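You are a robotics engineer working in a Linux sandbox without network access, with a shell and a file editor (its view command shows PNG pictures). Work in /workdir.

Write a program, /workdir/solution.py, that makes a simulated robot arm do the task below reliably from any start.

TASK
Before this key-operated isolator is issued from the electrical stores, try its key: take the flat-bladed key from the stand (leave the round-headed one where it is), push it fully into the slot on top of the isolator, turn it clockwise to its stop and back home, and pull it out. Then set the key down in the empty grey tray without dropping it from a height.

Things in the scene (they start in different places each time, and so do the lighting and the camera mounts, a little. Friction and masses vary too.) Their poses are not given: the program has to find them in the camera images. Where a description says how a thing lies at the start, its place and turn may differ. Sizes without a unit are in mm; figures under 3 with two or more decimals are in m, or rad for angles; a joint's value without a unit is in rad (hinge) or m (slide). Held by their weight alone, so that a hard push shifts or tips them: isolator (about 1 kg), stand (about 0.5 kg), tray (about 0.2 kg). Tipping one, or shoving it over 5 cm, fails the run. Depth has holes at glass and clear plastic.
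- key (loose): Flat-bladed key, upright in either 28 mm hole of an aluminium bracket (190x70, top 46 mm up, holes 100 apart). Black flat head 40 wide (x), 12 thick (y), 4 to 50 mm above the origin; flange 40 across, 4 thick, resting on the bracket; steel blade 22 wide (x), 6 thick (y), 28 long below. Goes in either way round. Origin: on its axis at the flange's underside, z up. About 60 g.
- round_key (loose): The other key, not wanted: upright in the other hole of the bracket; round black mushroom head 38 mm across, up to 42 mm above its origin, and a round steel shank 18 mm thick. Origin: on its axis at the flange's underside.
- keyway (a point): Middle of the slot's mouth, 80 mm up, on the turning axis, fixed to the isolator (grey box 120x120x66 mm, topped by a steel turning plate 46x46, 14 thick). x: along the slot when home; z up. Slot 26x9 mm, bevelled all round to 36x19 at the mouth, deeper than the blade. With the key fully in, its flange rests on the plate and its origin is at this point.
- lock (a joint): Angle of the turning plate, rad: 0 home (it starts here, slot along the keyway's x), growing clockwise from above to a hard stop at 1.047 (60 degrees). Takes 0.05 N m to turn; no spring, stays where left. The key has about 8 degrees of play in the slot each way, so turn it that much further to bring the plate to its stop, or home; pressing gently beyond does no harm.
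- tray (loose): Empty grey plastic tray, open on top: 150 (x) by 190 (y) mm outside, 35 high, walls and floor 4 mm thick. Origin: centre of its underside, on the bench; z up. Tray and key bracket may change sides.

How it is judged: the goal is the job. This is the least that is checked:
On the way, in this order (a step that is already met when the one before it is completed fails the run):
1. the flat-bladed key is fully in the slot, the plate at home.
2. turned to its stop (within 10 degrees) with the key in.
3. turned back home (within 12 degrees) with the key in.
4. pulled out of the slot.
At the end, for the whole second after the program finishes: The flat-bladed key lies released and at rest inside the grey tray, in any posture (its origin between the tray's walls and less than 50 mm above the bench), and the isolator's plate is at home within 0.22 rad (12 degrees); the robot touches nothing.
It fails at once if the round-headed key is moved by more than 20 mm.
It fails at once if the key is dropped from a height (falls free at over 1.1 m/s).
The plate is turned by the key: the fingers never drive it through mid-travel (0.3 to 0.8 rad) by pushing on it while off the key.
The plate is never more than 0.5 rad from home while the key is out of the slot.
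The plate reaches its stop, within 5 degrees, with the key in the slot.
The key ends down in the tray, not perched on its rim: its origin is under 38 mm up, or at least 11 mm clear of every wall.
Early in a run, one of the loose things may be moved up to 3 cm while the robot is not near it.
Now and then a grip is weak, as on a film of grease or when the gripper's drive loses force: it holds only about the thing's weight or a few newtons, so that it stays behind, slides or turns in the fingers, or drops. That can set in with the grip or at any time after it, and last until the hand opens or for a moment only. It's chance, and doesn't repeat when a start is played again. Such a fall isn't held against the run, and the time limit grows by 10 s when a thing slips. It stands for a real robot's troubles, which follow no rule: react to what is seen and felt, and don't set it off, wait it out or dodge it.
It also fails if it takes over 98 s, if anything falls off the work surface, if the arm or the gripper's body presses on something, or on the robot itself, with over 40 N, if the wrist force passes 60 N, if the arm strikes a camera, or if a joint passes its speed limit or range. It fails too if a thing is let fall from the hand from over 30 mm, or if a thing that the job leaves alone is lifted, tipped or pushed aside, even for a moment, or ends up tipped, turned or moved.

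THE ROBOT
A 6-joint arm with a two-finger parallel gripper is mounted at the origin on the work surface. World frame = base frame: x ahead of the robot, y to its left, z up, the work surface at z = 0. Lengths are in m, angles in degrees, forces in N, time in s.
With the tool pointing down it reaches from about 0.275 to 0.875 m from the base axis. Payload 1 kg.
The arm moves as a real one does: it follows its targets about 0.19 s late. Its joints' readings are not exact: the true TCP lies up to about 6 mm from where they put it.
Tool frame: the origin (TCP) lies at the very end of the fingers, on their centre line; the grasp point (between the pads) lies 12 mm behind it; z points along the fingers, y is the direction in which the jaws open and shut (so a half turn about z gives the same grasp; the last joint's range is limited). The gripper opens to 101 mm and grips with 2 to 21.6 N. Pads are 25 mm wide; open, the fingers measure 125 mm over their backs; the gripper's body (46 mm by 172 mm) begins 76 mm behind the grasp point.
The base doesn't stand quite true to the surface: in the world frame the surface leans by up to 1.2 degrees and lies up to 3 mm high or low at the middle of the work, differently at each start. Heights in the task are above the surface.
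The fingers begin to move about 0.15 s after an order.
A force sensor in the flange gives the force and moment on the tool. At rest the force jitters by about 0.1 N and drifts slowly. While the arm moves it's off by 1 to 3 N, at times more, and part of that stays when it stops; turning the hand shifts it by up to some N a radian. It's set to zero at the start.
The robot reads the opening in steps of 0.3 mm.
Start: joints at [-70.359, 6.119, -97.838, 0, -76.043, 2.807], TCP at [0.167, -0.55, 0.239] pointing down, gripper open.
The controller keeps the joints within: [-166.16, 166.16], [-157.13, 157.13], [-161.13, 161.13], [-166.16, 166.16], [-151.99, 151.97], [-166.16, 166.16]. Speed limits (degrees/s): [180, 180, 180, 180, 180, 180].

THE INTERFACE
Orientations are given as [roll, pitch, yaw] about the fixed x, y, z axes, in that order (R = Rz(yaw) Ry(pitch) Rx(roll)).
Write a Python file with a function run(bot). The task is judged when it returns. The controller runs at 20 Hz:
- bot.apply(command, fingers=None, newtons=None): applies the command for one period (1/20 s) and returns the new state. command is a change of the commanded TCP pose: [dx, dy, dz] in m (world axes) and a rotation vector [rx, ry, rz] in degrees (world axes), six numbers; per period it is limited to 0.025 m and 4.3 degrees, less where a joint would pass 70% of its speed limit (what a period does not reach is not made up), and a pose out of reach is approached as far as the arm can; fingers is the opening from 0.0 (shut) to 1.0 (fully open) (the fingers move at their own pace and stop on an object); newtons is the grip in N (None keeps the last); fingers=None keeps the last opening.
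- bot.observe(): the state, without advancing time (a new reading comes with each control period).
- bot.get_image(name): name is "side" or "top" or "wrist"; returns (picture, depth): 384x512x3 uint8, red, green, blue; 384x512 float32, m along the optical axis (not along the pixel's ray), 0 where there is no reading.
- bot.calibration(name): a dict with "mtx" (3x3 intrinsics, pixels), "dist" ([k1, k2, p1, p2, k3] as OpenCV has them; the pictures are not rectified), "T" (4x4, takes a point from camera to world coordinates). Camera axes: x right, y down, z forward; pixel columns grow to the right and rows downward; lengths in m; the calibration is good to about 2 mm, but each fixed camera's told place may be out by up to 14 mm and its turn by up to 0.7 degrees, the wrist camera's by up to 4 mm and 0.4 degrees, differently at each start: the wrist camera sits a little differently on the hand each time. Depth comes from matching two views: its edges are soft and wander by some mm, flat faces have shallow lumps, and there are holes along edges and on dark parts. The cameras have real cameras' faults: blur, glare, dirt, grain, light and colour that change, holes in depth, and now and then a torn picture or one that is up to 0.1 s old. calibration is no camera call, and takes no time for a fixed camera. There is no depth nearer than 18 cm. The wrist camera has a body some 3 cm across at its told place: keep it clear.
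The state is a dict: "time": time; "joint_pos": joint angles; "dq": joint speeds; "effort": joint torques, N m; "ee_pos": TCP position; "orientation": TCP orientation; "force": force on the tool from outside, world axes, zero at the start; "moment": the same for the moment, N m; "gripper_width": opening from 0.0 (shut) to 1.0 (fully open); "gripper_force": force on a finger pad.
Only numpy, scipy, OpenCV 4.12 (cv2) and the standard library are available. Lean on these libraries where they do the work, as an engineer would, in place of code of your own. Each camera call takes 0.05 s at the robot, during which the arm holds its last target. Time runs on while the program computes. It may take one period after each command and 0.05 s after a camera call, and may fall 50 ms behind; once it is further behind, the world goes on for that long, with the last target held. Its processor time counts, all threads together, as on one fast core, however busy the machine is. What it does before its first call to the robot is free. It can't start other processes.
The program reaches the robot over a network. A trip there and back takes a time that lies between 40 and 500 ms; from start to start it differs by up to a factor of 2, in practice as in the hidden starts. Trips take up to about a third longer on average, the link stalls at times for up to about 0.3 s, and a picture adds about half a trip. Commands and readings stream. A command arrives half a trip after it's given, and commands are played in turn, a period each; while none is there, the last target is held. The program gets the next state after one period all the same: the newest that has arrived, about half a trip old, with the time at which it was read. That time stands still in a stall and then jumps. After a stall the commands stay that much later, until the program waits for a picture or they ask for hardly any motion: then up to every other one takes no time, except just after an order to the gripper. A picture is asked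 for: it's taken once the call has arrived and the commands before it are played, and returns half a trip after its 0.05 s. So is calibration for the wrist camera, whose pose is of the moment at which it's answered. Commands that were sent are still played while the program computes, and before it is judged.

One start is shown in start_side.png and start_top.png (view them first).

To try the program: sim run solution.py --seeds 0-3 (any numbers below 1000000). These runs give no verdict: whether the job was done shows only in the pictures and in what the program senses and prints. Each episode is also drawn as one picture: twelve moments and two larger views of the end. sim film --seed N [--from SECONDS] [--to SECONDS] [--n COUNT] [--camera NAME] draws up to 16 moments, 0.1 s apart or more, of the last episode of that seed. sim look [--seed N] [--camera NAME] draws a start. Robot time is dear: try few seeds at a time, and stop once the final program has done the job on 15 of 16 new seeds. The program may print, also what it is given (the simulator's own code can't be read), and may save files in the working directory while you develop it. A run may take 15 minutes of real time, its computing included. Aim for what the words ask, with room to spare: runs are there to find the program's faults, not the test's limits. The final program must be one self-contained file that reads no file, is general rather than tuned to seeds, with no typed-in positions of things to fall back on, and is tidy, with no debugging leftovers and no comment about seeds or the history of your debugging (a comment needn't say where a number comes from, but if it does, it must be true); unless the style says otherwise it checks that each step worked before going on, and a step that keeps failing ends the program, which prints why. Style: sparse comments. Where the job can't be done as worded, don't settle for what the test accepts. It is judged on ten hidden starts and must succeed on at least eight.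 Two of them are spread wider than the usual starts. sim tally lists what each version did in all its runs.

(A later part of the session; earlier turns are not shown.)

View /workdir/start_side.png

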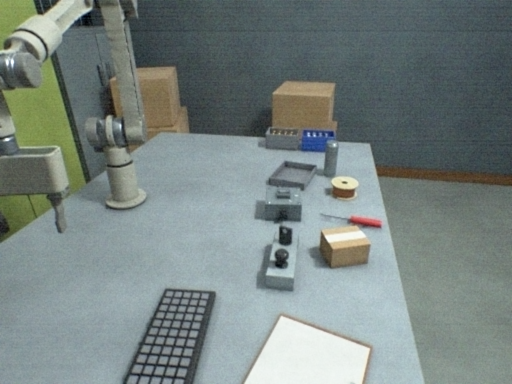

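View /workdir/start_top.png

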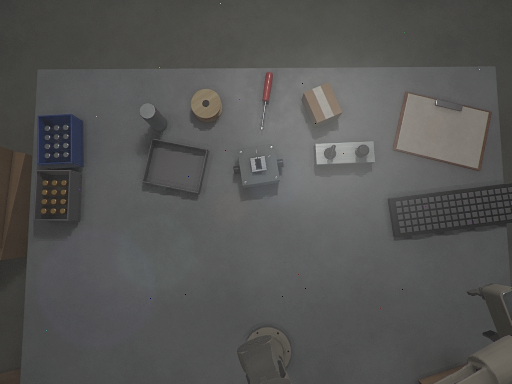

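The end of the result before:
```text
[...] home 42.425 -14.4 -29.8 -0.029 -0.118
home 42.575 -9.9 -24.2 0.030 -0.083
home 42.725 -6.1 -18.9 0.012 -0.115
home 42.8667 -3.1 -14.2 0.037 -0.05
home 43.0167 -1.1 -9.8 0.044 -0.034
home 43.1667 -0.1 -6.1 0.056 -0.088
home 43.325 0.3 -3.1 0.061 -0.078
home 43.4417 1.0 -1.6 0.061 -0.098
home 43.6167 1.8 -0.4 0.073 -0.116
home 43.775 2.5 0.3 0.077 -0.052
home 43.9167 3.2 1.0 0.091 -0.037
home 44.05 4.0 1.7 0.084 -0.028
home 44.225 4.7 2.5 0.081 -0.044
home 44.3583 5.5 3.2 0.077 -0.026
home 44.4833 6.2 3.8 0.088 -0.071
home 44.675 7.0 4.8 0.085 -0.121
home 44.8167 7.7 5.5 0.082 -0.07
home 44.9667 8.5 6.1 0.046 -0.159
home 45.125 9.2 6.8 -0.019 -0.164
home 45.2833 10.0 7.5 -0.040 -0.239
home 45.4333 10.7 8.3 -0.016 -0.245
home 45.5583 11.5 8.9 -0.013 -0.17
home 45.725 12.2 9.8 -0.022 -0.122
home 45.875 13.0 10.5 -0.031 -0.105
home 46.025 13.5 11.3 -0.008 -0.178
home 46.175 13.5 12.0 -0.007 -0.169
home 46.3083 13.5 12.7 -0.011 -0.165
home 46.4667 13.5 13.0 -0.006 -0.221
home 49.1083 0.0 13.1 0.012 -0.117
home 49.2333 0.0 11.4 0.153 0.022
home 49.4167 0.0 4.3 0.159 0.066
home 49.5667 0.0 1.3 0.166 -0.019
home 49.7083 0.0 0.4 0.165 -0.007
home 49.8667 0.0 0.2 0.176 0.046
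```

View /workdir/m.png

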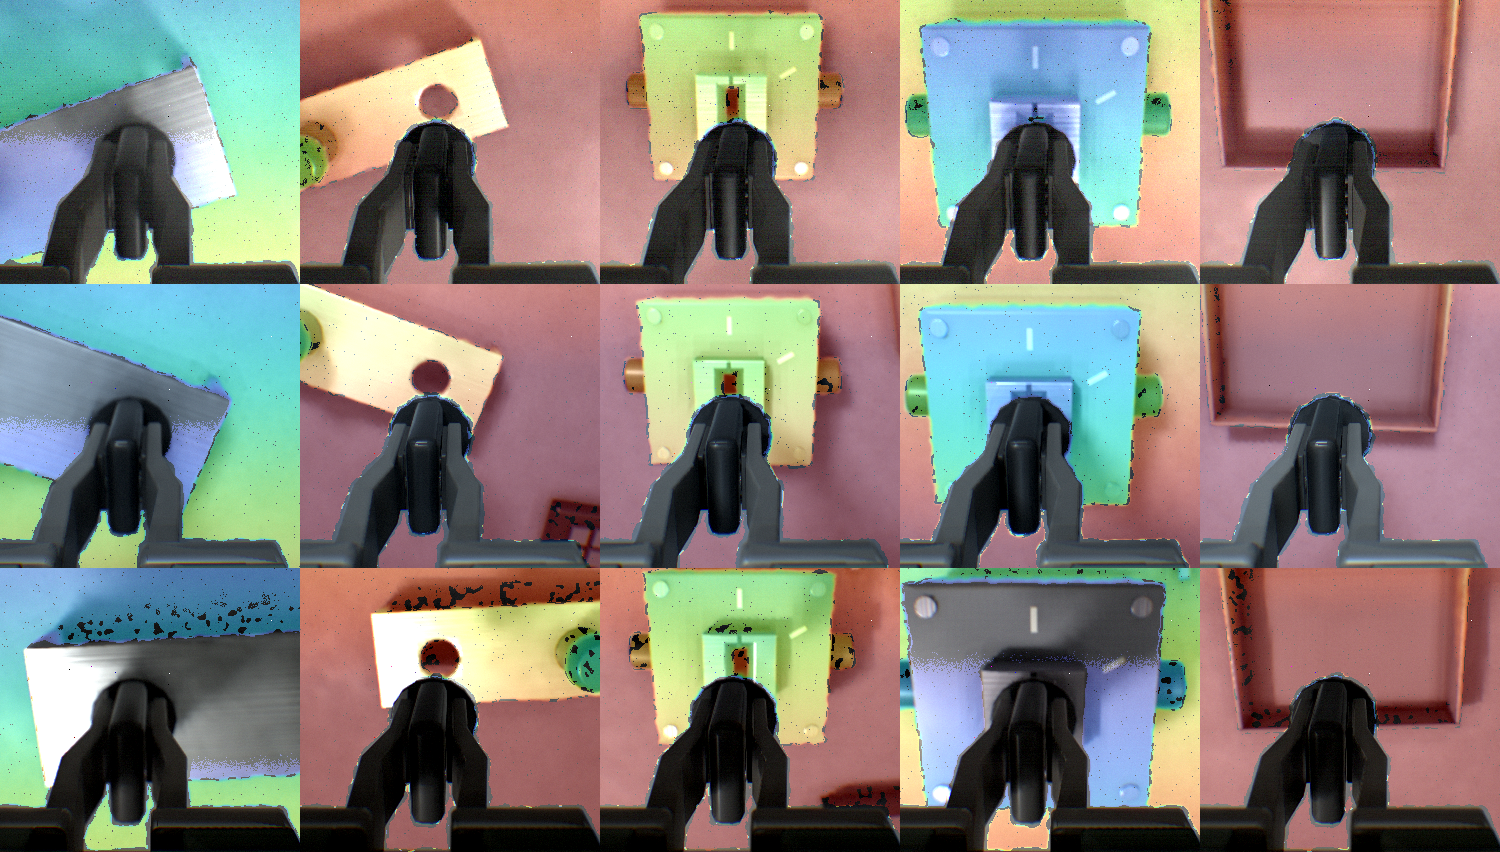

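```bash
cd /workdir; cat > solution.py <<'E'
"""Try the isolator's flat-bladed key, then set it down in the tray. Metres, degrees, newtons."""
from dataclasses import dataclass

import cv2
import numpy as np
from scipy.optimize import least_squares
from scipy.spatial.transform import Rotation

cv2.setNumThreads(1)

DT = 0.05
FULL_OPENING = 0.101
GRIP_FORCE = 21.6

HEAD_TOP, HEAD_WIDTH, HEAD_THICK, BLADE = 0.050, 0.040, 0.012, 0.028
STAND_TOP, BOX_TOP, PLATE_TOP, TRAY_FLOOR = 0.046, 0.066, 0.080, 0.004
STOP, PLAY = 60.0, 8.0

GRIP = 0.012  # fingertips above the key's origin
TEST_LIFT = 0.022  # leaves the blade's tip in its hole
MAX_SLIDE = 0.005
TRAVEL = 0.175
TRIES = 3


class Failure(Exception):
    pass


class Dropped(Exception):
    pass


def wrap(angle, period):
    return (angle + period / 2) % period - period / 2


def rot2(deg):
    c, s = np.cos(np.radians(deg)), np.sin(np.radians(deg))
    return np.array([[c, -s], [s, c]])


def bearing(xy):
    return np.degrees(np.arctan2(xy[1], xy[0]))


def nearest_yaw(yaw, to):
    return to + wrap(yaw - to, 180)


# ---------------------------------------------------------------- seeing

class Camera:
    def __init__(self, cal):
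        self.mtx, self.dist = cal["mtx"], cal["dist"]
        v, u = np.mgrid[:384, :512]
        px = np.stack([u, v], -1).reshape(-1, 1, 2).astype(np.float32)
        xy = cv2.undistortPoints(px, self.mtx, self.dist).reshape(384, 512, 2)
        self.rays = np.dstack([xy, np.ones((384, 512), np.float32)])

    def cloud(self, T, depth):
        pts = cv2.transform(self.rays * depth[..., None], T[:3].astype(np.float32))
        pts[depth <= 0] = np.nan
        return pts

    def sample(self, T, image, points):
        """The image's values where a 2-D grid of 3-D points appears."""
        local = ((points - T[:3, 3]) @ T[:3, :3]).reshape(-1, 1, 3)
        uv = cv2.projectPoints(local, np.zeros(3), np.zeros(3), self.mtx, self.dist)[0]
        return cv2.remap(image, uv.reshape(*points.shape[:2], 2).astype(np.float32), None, cv2.INTER_LINEAR)


def fit_plane(pts, slope, bands):
    """(a, b, c) of z = a x + b y + c through the level that holds most of the points."""
    if len(pts) < 100:
        raise Failure("a camera does not see the bench")
    A = np.c_[pts[:, :2], np.ones(len(pts))]
    plane = np.r_[slope, np.percentile(pts[:, 2] - pts[:, :2] @ slope, 40)]
    for band in bands:
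        near = np.abs(pts[:, 2] - A @ plane) < band
        plane = np.linalg.lstsq(A[near], pts[near, 2], rcond=None)[0]
    return plane


def box(sx, sy):
    return lambda x, y: (np.abs(x) <= sx / 2) & (np.abs(y) <= sy / 2)


def border(sx, sy, inner, outer):
    return lambda x, y: box(sx + 2 * outer, sy + 2 * outer)(x, y) & ~box(sx + 2 * inner, sy + 2 * inner)(x, y)


@dataclass
class Place:
    xy: np.ndarray
    yaw: float
    score: float = 0.0


class HeightMap:
    """Heights above the bench on a square grid, searched with templates."""
    CELL = 0.004

    def __init__(self, pts, plane, lo, hi):
        self.lo = np.asarray(lo, float)
        shape = np.ceil((hi - self.lo) / self.CELL).astype(int)
        pts = pts[np.isfinite(pts[..., 2])]
        ij = np.round((pts[:, :2] - self.lo) / self.CELL).astype(int)
        inside = np.all((ij >= 0) & (ij < shape), 1)
        pts, ij = pts[inside], ij[inside]
        h = np.full(shape, -1, np.float32)
        np.maximum.at(h, tuple(ij.T), (pts[:, 2] - pts[:, :2] @ plane[:2] - plane[2]).astype(np.float32))
        self.h = np.where(h > -1, h, cv2.dilate(h, np.ones((3, 3), np.uint8))).clip(0)
        self.xy = self.lo + np.stack(np.indices(shape), -1) * self.CELL

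    def band(self, lo, hi):
        return ((self.h > lo) & (self.h < hi)).astype(np.float32)

    def highest(self, a, b, margin):
        """Greatest height within the margin of the segment from a to b."""
        along = np.clip((self.xy - a) @ (b - a) / max((b - a) @ (b - a), 1e-9), 0, 1)
        near = np.linalg.norm(self.xy - a - along[..., None] * (b - a), axis=-1) < margin
        return float(cv2.medianBlur(self.h, 3)[near].max(initial=0))

    def match(self, terms, radius, yaws):
        """Each term is a feature map and the (region, weight) pairs by which its means count."""
        n = int(radius / self.CELL)
        grid = np.stack(np.mgrid[-n:n + 1, -n:n + 1], -1) * self.CELL
        best = Place(None, 0, -np.inf)
        for yaw in yaws:
            x, y = np.moveaxis(grid @ rot2(yaw), -1, 0)
            score = 0
            for feature, regions in terms:
                masks = [(region(x, y), weight) for region, weight in regions]
                kernel = sum(mask * weight / mask.sum() for mask, weight in masks).astype(np.float32)
                score = score + cv2.filter2D(feature, -1, kernel, borderType=cv2.BORDER_CONSTANT)
            ij = np.unravel_index(np.argmax(score), score.shape)
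            if score[ij] > best.score:
                best = Place(self.xy[ij], float(yaw), float(score[ij]))
        return best

    def find_isolator(self):
        body = [(box(.115, .115), 1), (border(.12, .12, .008, .02), -1)]
        plate = [(box(.046, .046), .3), (border(.07, .07, 0, .02), -.3)]
        return self.match([(self.band(.056, .092), body), (self.band(.072, .092), plate)], .115, range(-45, 45, 6))

    def find_stand(self):
        def from_hole(x, y):
            return np.hypot(x, np.abs(y) - .05)

        body = [(box(.065, .185), 1), (border(.07, .19, .008, .02), -1)]
        heads = [(lambda x, y: from_hole(x, y) < .015, .5),
                 (lambda x, y: box(.065, .185)(x, y) & (from_hole(x, y) > .026), -1)]
        return self.match([(self.band(.034, .105), body), (self.band(.06, .11), heads)], .13, range(-90, 90, 6))

    def find_tray(self, yaws=range(-90, 90, 5)):
        rim = [(border(.15, .19, -.006, .002), 1), (box(.12, .16), -1), (border(.15, .19, .01, .018), -.5)]
        return self.match([(np.minimum(self.h / np.float32(.014), 1), rim)], .15, yaws)


@dataclass
class Rect:
    xy: np.ndarray
    yaw: float  # of the long side
    size: np.ndarray
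    misfit: float


def fit_rect(outline, size=None):
    """Rectangle through outline points; with its size given, part of the outline is enough."""
    mm = outline * 1000
    (cx, cy), sides, yaw = cv2.minAreaRect(mm.astype(np.float32))

    def miss(q):
        half = (q[3:] if size is None else size * 1000) / 2
        return np.max(np.abs((mm - q[:2]) @ rot2(q[2])) - half, 1)

    fit = least_squares(miss, [cx, cy, yaw, *(sides if size is None else ())], loss="soft_l1", f_scale=.7, max_nfev=20)
    sides = fit.x[3:] / 1000 if size is None else np.full(2, size)
    yaw = fit.x[2] + (90 if sides[0] < sides[1] else 0)
    return Rect(fit.x[:2] / 1000, wrap(yaw, 180), np.sort(sides)[::-1], np.percentile(np.abs(fit.fun), 80) / 1000)


class View:
    """A wrist picture, with each pixel's height above the bench."""

    def __init__(self, camera, hand, eye, slope, rgb, depth):
        self.camera, self.hand, self.T, self.rgb, self.depth = camera, hand, hand @ eye, rgb, depth
        self.pts = camera.cloud(self.T, depth)
        few = self.pts[::6, ::6].reshape(-1, 3)
        self.plane = fit_plane(few[np.abs(few[:, 2]) < .03], slope, (.008, .004, .002, .0015))
        h = np.nan_to_num(self.pts @ np.r_[-self.plane[:2], 1].astype(np.float32) - np.float32(self.plane[2]))
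        seen = (depth > 0).astype(np.float32)
        self.h = np.where(depth > 0, h, cv2.GaussianBlur(h, (0, 0), 2) / cv2.GaussianBlur(seen, (0, 0), 2).clip(1e-3))
        self.blind = cv2.morphologyEx((depth <= 0).astype(np.uint8), cv2.MORPH_OPEN, np.ones((11, 11), np.uint8))

    def point(self, xy, height):
        return np.concatenate([xy, (xy @ self.plane[:2] + self.plane[2] + height)[..., None]], -1)

    def on_level(self, height):
        """World xy at which each pixel's ray meets the given height."""
        rays = cv2.transform(self.camera.rays, self.T[:3, :3].astype(np.float32))
        normal = np.r_[-self.plane[:2], 1]
        reach = (self.plane[2] + height - normal @ self.T[:3, 3]) / (rays @ normal)
        return self.T[:2, 3] + rays[..., :2] * reach[..., None]

    def level(self, xy, radius, height):
        """Measured height of the face near xy that should be at the given height."""
        h = self.h[::2, ::2][np.linalg.norm(self.pts[::2, ::2, :2] - xy, axis=-1) < radius]
        h = h[np.abs(h - height) < .006]
        return float(np.median(h)) if len(h) > 8 else height

    def outlines(self, xy, radius, height, below):
        """Visible outlines of the faces at that height around xy, largest first."""
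        flat = self.on_level(height)
        mask = (self.h > height - below) & (np.linalg.norm(flat - xy, axis=-1) < radius) & (self.blind == 0)
        mask = cv2.morphologyEx(mask.astype(np.uint8), cv2.MORPH_CLOSE, np.ones((3, 3), np.uint8))
        hidden = cv2.dilate(self.blind, np.ones((13, 13), np.uint8)) > 0
        found = []
        for contour in sorted(cv2.findContours(mask, cv2.RETR_EXTERNAL, cv2.CHAIN_APPROX_NONE)[0],
                              key=cv2.contourArea, reverse=True):
            u, v = contour[:, 0].T
            keep = ~hidden[v, u]
            if keep.sum() > 40:
                found.append(flat[v[keep], u[keep]])
        return found

    def height_map(self, xy, radius):
        return HeightMap(self.pts[::2, ::2], self.plane, xy - radius, xy + radius)

    def isolator(self, xy):
        """The keyway's position, the slot's yaw, and the plate's turn from home; or None."""
        top = self.level(xy, .05, BOX_TOP)
        body = [fit_rect(o, .1175) for o in self.outlines(xy, .135, top, .005)[:1]]
        if not body or body[0].misfit > .003:
            return None
        body = body[0]
        top = self.level(body.xy, .022, top + PLATE_TOP - BOX_TOP)
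        plate = [fit_rect(o, .0452) for o in self.outlines(body.xy, .04, top, .004)[:1]]
        if not plate or plate[0].misfit > .002 or np.linalg.norm(plate[0].xy - body.xy) > .004:
            return None
        centre = (body.xy + plate[0].xy) / 2
        strip = np.stack(np.meshgrid(np.linspace(.006, .014, 9), np.linspace(-.002, .002, 5)), -1)
        slot = min((plate[0].yaw, plate[0].yaw + 90), key=lambda yaw: sum(
            self.sample(self.h, centre + side * strip @ rot2(yaw).T, top).mean() for side in (1, -1)
            if not self.sample(self.blind, centre + side * strip @ rot2(yaw).T, top).any()))
        turn = wrap(body.yaw - slot + 30, 90) - 30
        return self.point(centre, top), slot + (turn if abs(turn) < 3 else 0), turn

    def sample(self, image, xy, height):
        return self.camera.sample(self.T, image, self.point(xy, height))

    def upright_key(self, xy, radius, seat):
        """Origin and yaw of the flat key standing on a seat of that height; or None."""
        for outline in self.outlines(xy, radius, seat + HEAD_TOP, .012):
            head = fit_rect(outline)
            if not (.03 < head.size[0] < .05 and .006 < head.size[1] < .02):
                continue
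            top = self.level(head.xy, .008, seat + HEAD_TOP)
            head = [fit_rect(o) for o in self.outlines(head.xy, .035, top, .007)[:1]]
            if head and .033 < head[0].size[0] < .044 and head[0].misfit < .002:
                return self.point(head[0].xy, top) - HEAD_TOP * np.r_[-self.plane[:2], 1], head[0].yaw
        return None

    def key_slide(self):
        """How far the held key hangs too low, from the outline of its head's rear top corner."""
        x = np.arange(0, -.035, -.0004)
        z = GRIP - HEAD_TOP
        line = np.stack(np.broadcast_arrays(x, np.linspace(-.002, .002, 5)[:, None], z), -1)
        near = ((self.depth < .2) * 1).astype(np.float32)
        points = np.concatenate([line + [.02, 0, 0], line[:, 38:]], 1)[:, :] if False else line
        x = np.arange(.02, -.035, -.0004)
        points = np.stack(np.broadcast_arrays(x, np.linspace(-.002, .002, 5)[:, None], z), -1)
        covered = self.camera.sample(self.T, near, points @ self.hand[:3, :3].T + self.hand[:3, 3]).mean(0)
        edge = x[np.argmax(np.cumsum(covered - .5))]
        eye = (self.T[:3, 3] - self.hand[:3, 3]) @ self.hand[:3, :3]
        return (z - eye[2]) * ((eye[0] + HEAD_WIDTH / 2) / (eye[0] - edge) - 1)


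# ---------------------------------------------------------------- moving

class Arm:
    def __init__(self, bot):
        self.bot = bot
        self.state = bot.observe()
        self.lean = Rotation.identity()
        self.holding, self.lost_at = False, None
        self.sync()
        self.yaw, self.pitch = self.state["orientation"][2], 0.0

    @property
    def up(self):
        return self.lean.apply([0, 0, 1])

    @property
    def pos(self):
        return self.state["ee_pos"]

    @property
    def rot(self):
        return Rotation.from_euler("xyz", self.state["orientation"], degrees=True)

    @property
    def pose(self):
        T = np.eye(4)
        T[:3, :3], T[:3, 3] = self.rot.as_matrix(), self.pos
        return T

    @property
    def width(self):
        return self.state["gripper_width"] * FULL_OPENING

    @property
    def push(self):
        return self.state["force"] @ self.up

    def sync(self):
        """Take the measured pose for the commanded one; valid at rest and touching nothing."""
        self.target, self.target_rot = self.pos.copy(), self.rot

    def attitude(self, yaw, pitch):
        return self.lean * Rotation.from_euler("xyz", [180, pitch, yaw], degrees=True)

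    def step(self, target, rot, **gripper):
        turn = (rot * self.target_rot.inv()).as_rotvec(degrees=True)
        self.state = self.bot.apply(np.r_[target - self.target, turn], **gripper)
        self.target, self.target_rot = np.array(target), rot
        if self.holding and self.width < HEAD_THICK / 3:
            self.holding, self.lost_at = False, self.pos.copy()

    def hold(self, seconds, **gripper):
        states = []
        for _ in range(round(seconds / DT)):
            self.step(self.target, self.target_rot, **gripper)
            states.append(self.state)
        return states

    def move(self, target, yaw=None, pitch=0.0, speed=.35, spin=75):
        start, angles = self.target, np.array([self.yaw, self.pitch])
        sweep = np.array([self.yaw if yaw is None else yaw, pitch]) - angles
        residual = (self.target_rot * self.attitude(*angles).inv()).as_rotvec()
        length, angle = np.linalg.norm(target - start), np.linalg.norm(sweep)
        seconds = max(1.5 * length / speed, 1.5 * angle / spin, np.sqrt(6 * length / 1.2), np.sqrt(6 * angle / 400), .15)
        for t in np.linspace(0, 1, int(seconds / DT) + 2)[1:]:
            s = t * t * (3 - 2 * t)
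            self.step(start + s * (target - start),
                      Rotation.from_rotvec((1 - s) * residual) * self.attitude(*(angles + s * sweep)))
        self.yaw, self.pitch = angles + sweep

    def settle(self):
        """Wait until the arm has arrived, or has come to rest short of its target."""
        began = moving = self.state["time"]
        while self.state["time"] - began < 4:
            self.hold(DT)
            if np.abs(self.state["dq"]).max() > .7:
                moving = self.state["time"]
                continue
            off = np.degrees((self.rot * self.target_rot.inv()).magnitude())
            arrived = np.linalg.norm(self.pos - self.target) < .0012 and off < .5
            if arrived or self.state["time"] - moving > .3 and self.state["time"] - began > .9:
                return

    def lower(self, distance, speed, limit):
        """Go down until the force has grown by the limit; returns the force's starting level."""
        free = np.mean([s["force"] @ self.up for s in self.hold(.15)])
        steps = max(1, int(np.ceil(distance / speed / DT)))
        for _ in range(steps):
            if self.push - free > limit:
                break
            self.step(self.target - self.up * distance / steps, self.target_rot)
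        self.settle()
        return free

    def open(self, width, wait=True):
        self.holding = False
        self.hold(DT, fingers=width / FULL_OPENING)
        for _ in range(50 if wait else 0):
            if abs(self.width - width) < .004:
                break
            self.hold(DT)

    def close(self):
        """Shut the fingers and return the width at which they stop."""
        start = self.width
        widths = [start]
        for _ in range(50):
            self.hold(DT, fingers=0.0, newtons=GRIP_FORCE)
            if self.state["time"] != getattr(self, "_read", None):
                self._read = self.state["time"]
                widths.append(self.width)
            if self.width < start - .002 and len(widths) > 4 and np.ptp(widths[-4:]) < .0005:
                break
        self.holding, self.lost_at = self.width > HEAD_THICK / 3, None
        return self.width


# ---------------------------------------------------------------- the job

class Job:
    def __init__(self, bot):
        self.bot, self.arm = bot, Arm(bot)
        self.slope = np.zeros(2)

    def say(self, text):
        print(f"{self.arm.state['time']:5.1f} s: {text}")

    def survey(self):
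        cal = self.bot.calibration("top")
        camera = Camera(cal)
        for _ in range(TRIES):
            depths = np.array([self.bot.get_image("top")[1] for _ in range(2)])
            pts = camera.cloud(cal["T"], depths.sum(0) / (depths > 0).sum(0).clip(1).astype(np.float32))
            few = pts[::4, ::4].reshape(-1, 3)
            few = few[(few[:, 0] > .15) & (few[:, 0] < .75) & (np.abs(few[:, 1]) < .5)]
            self.map = HeightMap(pts, fit_plane(few, self.slope, (.03, .015, .008, .005)), (.2, -.6), (.88, .6))
            self.isolator, self.stand, self.tray = self.map.find_isolator(), self.map.find_stand(), self.map.find_tray()
            if self.isolator.score > .8 and self.stand.score > 1 and self.tray.score > .25:
                return
        raise Failure("the top camera does not show the isolator, the stand and the tray")

    def mount_camera(self):
        self.arm.settle()
        self.arm.sync()
        cal = self.bot.calibration("wrist")
        self.arm.hold(DT)
        self.camera, self.eye = Camera(cal), np.linalg.inv(self.arm.pose) @ cal["T"]

    def look(self):
        self.arm.settle()
        rgb, depth = self.bot.get_image("wrist")
        self.arm.hold(DT)
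        return View(self.camera, self.arm.pose, self.eye, self.slope, rgb, depth)

    def see(self, measure):
        """The measurement from the first picture that yields one, with that picture."""
        for _ in range(TRIES):
            view = self.look()
            found = measure(view)
            if found is not None:
                break
        return found, view

    def travel(self, xy, yaw, height=TRAVEL):
        arm = self.arm
        clear = max(TRAVEL, self.map.highest(arm.target[:2], xy, .06) + .06)
        if arm.target[2] < clear - .02:
            arm.move(np.r_[arm.target[:2], clear], pitch=arm.pitch)
        arm.move(np.r_[xy, max(clear, height)], yaw)
        if height < clear - .02:
            arm.move(np.r_[xy, height])

    def see_isolator(self):
        found, view = self.see(lambda v: v.isolator(self.isolator.xy))
        if found is None:
            raise Failure("the wrist camera does not show the isolator's plate")
        self.keyway, yaw, turn = found
        self.isolator.xy = self.keyway[:2]
        self.slot_yaw = nearest_yaw(yaw, bearing(self.keyway) + STOP / 2)
        return turn, view

    def inspect_isolator(self):
        """Two looks at different hand yaws give the keyway and the camera's true offset on the hand."""
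        arm, looks = self.arm, []
        arm.move(np.r_[self.isolator.xy, TRAVEL], self.isolator.yaw - 75, speed=.45)
        self.mount_camera()
        for yaw in (arm.yaw, self.isolator.yaw):
            if looks:
                arm.move(np.r_[self.isolator.xy, TRAVEL], yaw)
            view = self.see_isolator()[1]
            looks.append((self.keyway[:2].copy(), view.hand[:2, :2], view.plane[:2]))
        (xy1, axes1, slope1), (xy2, axes2, slope2) = looks
        offset = np.linalg.solve(axes1 - axes2, xy1 - xy2)
        if np.linalg.norm(offset) < .008:
            self.eye[:2, 3] -= offset
            self.keyway[:2] -= axes2 @ offset
        self.slope = (slope1 + slope2) / 2
        arm.lean = Rotation.from_rotvec([self.slope[1], -self.slope[0], 0])
        self.say(f"keyway at {self.keyway.round(4)}, slot yaw {self.slot_yaw:.1f}, camera offset {offset.round(4)}")

    def aim_at_key(self, xy, radius, seat):
        """Origin and yaw of the upright key, measured from straight above it; or None."""
        for _ in range(TRIES):
            key = self.see(lambda v: v.upright_key(xy, radius, seat))[0]
            if key is None:
                return None
            origin, yaw = key[0], nearest_yaw(key[1], bearing(key[0]))
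            if np.linalg.norm(origin[:2] - self.arm.pos[:2]) < .008 and abs(wrap(yaw - self.arm.yaw, 180)) < 10:
                break
            self.arm.move(origin + self.arm.up * (HEAD_TOP + .075), yaw)
            xy, radius = origin[:2], .045
        return origin, nearest_yaw(yaw, self.arm.yaw)

    def grip_head(self, origin, yaw):
        arm = self.arm
        arm.open(.04, wait=False)
        arm.move(origin + arm.up * (HEAD_TOP + .01), yaw)
        arm.lower(HEAD_TOP + .01 - GRIP, .06, 8)
        return abs(arm.close() - HEAD_THICK) < .003

    def test_lift(self, origin):
        """Raise the key a little; if it has not come along, set it back and let go."""
        arm = self.arm
        arm.move(origin + arm.up * (GRIP + TEST_LIFT), speed=.06)
        slide = self.look().key_slide()
        self.say(f"lifted: slide {slide * 1000:.1f} mm, grip {arm.state['gripper_force']:.1f} N")
        if arm.holding and slide < MAX_SLIDE and arm.state["gripper_force"] > GRIP_FORCE / 2:
            return True
        self.say("the key slipped, gripping it again")
        if arm.holding:
            arm.lower(TEST_LIFT - max(slide, 0) + .001, .03, 4)
        arm.open(.04)
        return False

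    def take_upright_key(self, xy, radius, seat):
        arm = self.arm
        for _ in range(TRIES + 1):
            key = self.aim_at_key(xy, radius, seat)
            if key is None:
                raise Dropped
            origin, yaw = key
            if self.grip_head(origin, yaw) and self.test_lift(origin):
                return
            arm.open(.04)
            arm.move(origin + arm.up * (HEAD_TOP + .075))
            xy, radius = origin[:2], .045
        raise Failure("the key keeps slipping out of the fingers")

    def check_held(self):
        if not self.arm.holding:
            raise Dropped

    def regrip_in_slot(self):
        arm = self.arm
        self.say("gripping the key again in the slot")
        arm.open(.03)
        arm.move(self.keyway + arm.up * GRIP, speed=.05)
        arm.settle()
        if abs(arm.close() - HEAD_THICK) > .003:
            raise Failure("the key's head is not between the fingers")
        arm.move(self.keyway + arm.up * (GRIP - .003))

    def insert(self):
        arm = self.arm
        for _ in range(TRIES):
            self.travel(self.keyway[:2], self.slot_yaw)
            self.check_held()
            slide = self.see_isolator()[1].key_slide()
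            self.check_held()
            seated = GRIP + (slide if slide > MAX_SLIDE else 0)
            arm.move(self.keyway + arm.up * (seated + BLADE + .006), self.slot_yaw, speed=.12)
            arm.settle()
            self.check_held()
            free = arm.lower(BLADE + .006 + .003, .016, 9)
            for _ in range(5):
                if arm.push - free > 2.5:
                    break
                arm.lower(.0025, .01, 6)
            height = (arm.pos - self.keyway) @ arm.up
            self.say(f"key pressed in with {arm.push - free:.1f} N, slide {slide * 1000:.1f} mm, fingertips {height * 1000:.1f} mm above the plate")
            self.check_held()
            if height < seated + .004 and arm.push - free > 2.5:
                if abs(height - GRIP) > .004:
                    self.regrip_in_slot()
                return
        raise Failure("the key does not go fully into the slot")

    def turn_to_end(self, end, sense):
        """Turn the key until the plate is felt to meet the end of its travel at this slot yaw."""
        arm = self.arm

        def torque():
            arm.settle()
            return -sense * np.mean([s["moment"][2] for s in arm.hold(.2)])

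        for _ in range(TRIES):
            arm.move(arm.target, end + sense * (PLAY - 3), spin=55)
            running = torque()
            for beyond in (2.5, 4.5, 6.5, 9):
                arm.move(arm.target, end + sense * (PLAY + beyond), spin=15)
                rise = torque() - running
                self.say(f"beyond {beyond} rise {rise:.3f} width {arm.width:.4f} yaw {sense * (arm.state['orientation'][2] - end):.1f}")
                if not arm.holding or arm.width > HEAD_THICK + .0015:
                    break
                if rise > .045:
                    return
            arm.move(arm.target, end)
            self.regrip_in_slot()
        raise Failure("the plate's end stop is not felt")

    def pull_out(self):
        arm = self.arm
        arm.move(arm.target, self.slot_yaw)
        if not self.test_lift(self.keyway):
            arm.move(self.keyway + arm.up * (HEAD_TOP + .075))
            self.take_upright_key(self.keyway[:2], .045, PLATE_TOP)
        arm.move(np.r_[self.keyway[:2], TRAVEL], speed=.2)
        self.check_held()

    def try_key(self):
        for _ in range(TRIES):
            self.insert()
            self.turn_to_end(self.slot_yaw - STOP, -1)
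            self.turn_to_end(self.slot_yaw, 1)
            self.pull_out()
            turn, view = self.see_isolator()
            self.say(f"key pulled out, plate {turn:.1f} degrees from home; slide {view.key_slide() * 1000:.1f}; {self.keyway.round(4)} {self.slot_yaw:.1f}")
            if abs(turn) < 6:
                return
        raise Failure("the plate does not stay at home")

    def set_down(self):
        arm = self.arm
        self.travel(self.tray.xy, nearest_yaw(self.tray.yaw, bearing(self.tray.xy)))
        self.check_held()

        def find_tray(view):
            tray = view.height_map(self.tray.xy, .18).find_tray(self.tray.yaw + np.arange(-24, 25, 4))
            return tray if tray.score > .25 else None

        tray, view = self.see(find_tray)
        if tray is None:
            raise Failure("the wrist camera does not show the tray")
        self.check_held()
        self.say(f"{tray} {self.tray} slide {view.key_slide()}")
        self.tray = tray
        floor = view.point(tray.xy, TRAY_FLOOR)
        reach = GRIP + BLADE + max(view.key_slide(), 0)
        arm.move(floor + arm.up * (reach + .008), nearest_yaw(tray.yaw, arm.yaw), speed=.2)
        arm.settle()
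        free = arm.lower(.0095, .012, 2)
        for _ in range(6):
            if arm.push - free > 1.2 or not arm.holding:
                break
            arm.lower(.002, .01, 2)
        self.say(f"set down with {arm.push - free:.1f} N at {(arm.pos - floor) @ arm.up:.4f}")
        arm.move(arm.target + arm.up * ((arm.pos - arm.target) @ arm.up - .0003))
        arm.hold(.3)
        arm.open(.07)
        arm.move(np.r_[tray.xy, TRAVEL], speed=.2)
        self.look()

    def do(self):
        self.survey()
        self.inspect_isolator()
        self.travel(self.stand.xy, nearest_yaw(self.stand.yaw, bearing(self.stand.xy)), .19)
        self.take_upright_key(self.stand.xy, .13, STAND_TOP)
        self.try_key()
        self.set_down()
        self.say("done")


def run(bot):
    job = Job(bot)
    try:
        job.do()
    except Failure as why:
        job.say(f"giving up: {why}")
    except Dropped:
        job.say("dropped")
        job.look()
E
python3 - <<'E'
s=open('solution.py').read()
a=s.index('        x = np.arange(0, -.035, -.0004)\n');b=s.index('        x = np.arange(.02, -.035')
s=s[:a]+'        z = GRIP - HEAD_TOP\n        near = (self.depth < .2).astype(np.float32)\n'+s[b:]
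open('solution.py','w').write(s)
E
cat > harness.py <<'E'

import pickle, sys, traceback
_run = run
class Spy:
    def __init__(s,bot): s.b=bot; s.L=[]; s.P=[]; s.job=None
    def __getattr__(s,n): return getattr(s.b,n)
    def tag(s):
        f=sys._getframe(2)
        while f and not (isinstance(f.f_locals.get('self'),Job) and f.f_code.co_name not in ('look','see','torque')): f=f.f_back
        if f: s.job=f.f_locals['self']
        return f.f_code.co_name if f else ''
    def apply(s,c,**k):
        t=s.tag(); k=HOOK(s,t,k); st=s.b.apply(c,**k); a=s.job.arm
        s.L.append((st,a.target+c[:3],a.target_rot.as_euler('xyz',degrees=True),t)); return st
    def get_image(s,n):
        t=s.tag(); im=s.b.get_image(n); s.P.append((t,n,im,s.b.observe(),getattr(s.job,'eye',np.eye(4)).copy(),s.job.slope)); return im
def HOOK(s,t,k): return k
def run(bot):
    s=Spy(bot)
    try: _run(s)
    except Exception: print(traceback.format_exc())
    T=bot.calibration('top'); name='d/r_%d.pkl'%(abs(T['T'][0,3])*1e7%1e5); print(name)
    pickle.dump((s.P,s.L,T,bot.calibration('wrist')),open(name,'wb'))
E
cat > v4.py <<'E'
from solution import *
import pickle,glob
for f in sorted(glob.glob('d/p2*')):
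    P,L=pickle.load(open(f,'rb'));print(f)
    cam=Camera(P[0][1])
    for n,c,im,s in P:
        H=np.eye(4);H[:3,:3]=Rotation.from_euler('xyz',s['orientation'],degrees=True).as_matrix();H[:3,3]=s['ee_pos']
        v=View(cam,H,np.linalg.inv(H)@c['T'],np.zeros(2),*im);xy=s['ee_pos'][:2]
        if n in('iso1','iso2','hover','out'): print(n,v.isolator(xy))
        if n in('stand','key'): print(n,v.upright_key(xy,.13,.046))
        if n in('end',): print(n,v.upright_key(xy,.13,.032))
        if n in('lifted','hover','tray','gripped'): print(n,'slide',v.key_slide())
        if n=='tray': print(v.height_map(xy,.18).find_tray(),xy)
E
python3 v4.py
```

```text
d/p2_500_55.pkl
iso1 (array([0.48463635, 0.04422591, 0.0853915 ]), np.float64(172.19152949009617), np.float64(0.15961389749872978))
iso2 (array([0.486159  , 0.04229305, 0.08562203]), np.float64(172.28623348302597), np.float64(-0.03698183419984957))
stand (array([0.6361014 , 0.31892533, 0.04973951]), np.float64(-38.4612249167902))
key (array([0.63599513, 0.31659062, 0.05038196]), np.float64(-40.53913840586051))
gripped slide 0.003289865155489303
lifted slide 0.0023297497118865535
hover (array([0.48701567, 0.04435775, 0.0856937 ]), np.float64(172.19558431058638), np.float64(0.0009551434150978366))
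hover slide 0.0028077399580868573
out (array([0.48329255, 0.03876191, 0.08564124]), np.float64(176.16562415202316), np.float64(0.972570607737282))
tray slide 0.003289865155489303
Place(xy=array([ 0.41755101, -0.24236698]), yaw=10.0, score=0.3826468586921692) [ 0.42155101 -0.25036698]
end (array([ 0.4179669 , -0.25161679,  0.03744366]), np.float64(8.44140574706583))
d/p2_580_23.pkl
iso1 (array([0.58345337, 0.02108119, 0.08198388]), np.float64(163.86940043763101), np.float64(0.20079403527634554))
iso2 (array([0.58311729, 0.02102664, 0.08194595]), np.float64(163.94795002820914), np.float64(0.6658636184582178))
stand (array([ 0.5804295 , -0.26515164,  0.04343643]), np.float64(18.578777762651953))
key (array([ 0.58116596, -0.2661382 ,  0.04334821]), np.float64(16.363867633071422))
gripped slide 0.007283724282395936
lifted slide 0.007283724282395941
hover (array([0.58366233, 0.02070213, 0.0822398 ]), np.float64(163.66819421154187), np.float64(-0.23335225462287212))
hover slide 0.006767835307141237
out (array([0.58277761, 0.0149028 , 0.0821278 ]), np.float64(167.47085736583153), np.float64(0.742829009847128))
tray slide 0.007804254494366783
Place(xy=array([0.48927007, 0.31354274]), yaw=-5.0, score=0.38632932305336) [0.46527007 0.30154274]
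end (array([0.46611959, 0.30158897, 0.03714418]), np.float64(-5.8283328771181))
d/p2_683_-4.pkl
iso1 (array([ 0.700013  , -0.02354106,  0.07540438]), np.float64(166.80700342896282), np.float64(0.06952241990458674))
iso2 (array([ 0.70394612, -0.02336281,  0.07540672]), np.float64(166.7959397619244), np.float64(-1.3420443735352308))
stand (array([0.55277241, 0.38430811, 0.04830756]), np.float64(-16.17593626507869))
key (array([0.55185876, 0.38476606, 0.04779795]), np.float64(-14.417464278123305))
gripped slide 0.000947820455042437
lifted slide -1.0850175149890446e-16
hover (array([ 0.70259057, -0.02113368,  0.07544209]), np.float64(166.78291073915523), np.float64(0.7387573926239952))
hover slide 0.000947820455042438
out (array([ 0.70051992, -0.02006312,  0.07567436]), np.float64(168.9695320310099), np.float64(0.6365731869815079))
tray slide -1.0850175149890432e-16
Place(xy=array([ 0.44728968, -0.14044405]), yaw=-10.0, score=0.39088085293769836) [ 0.44728968 -0.14044405]
end (array([ 0.45040978, -0.14172987,  0.02532876]), np.float64(-8.469302720143162))
```

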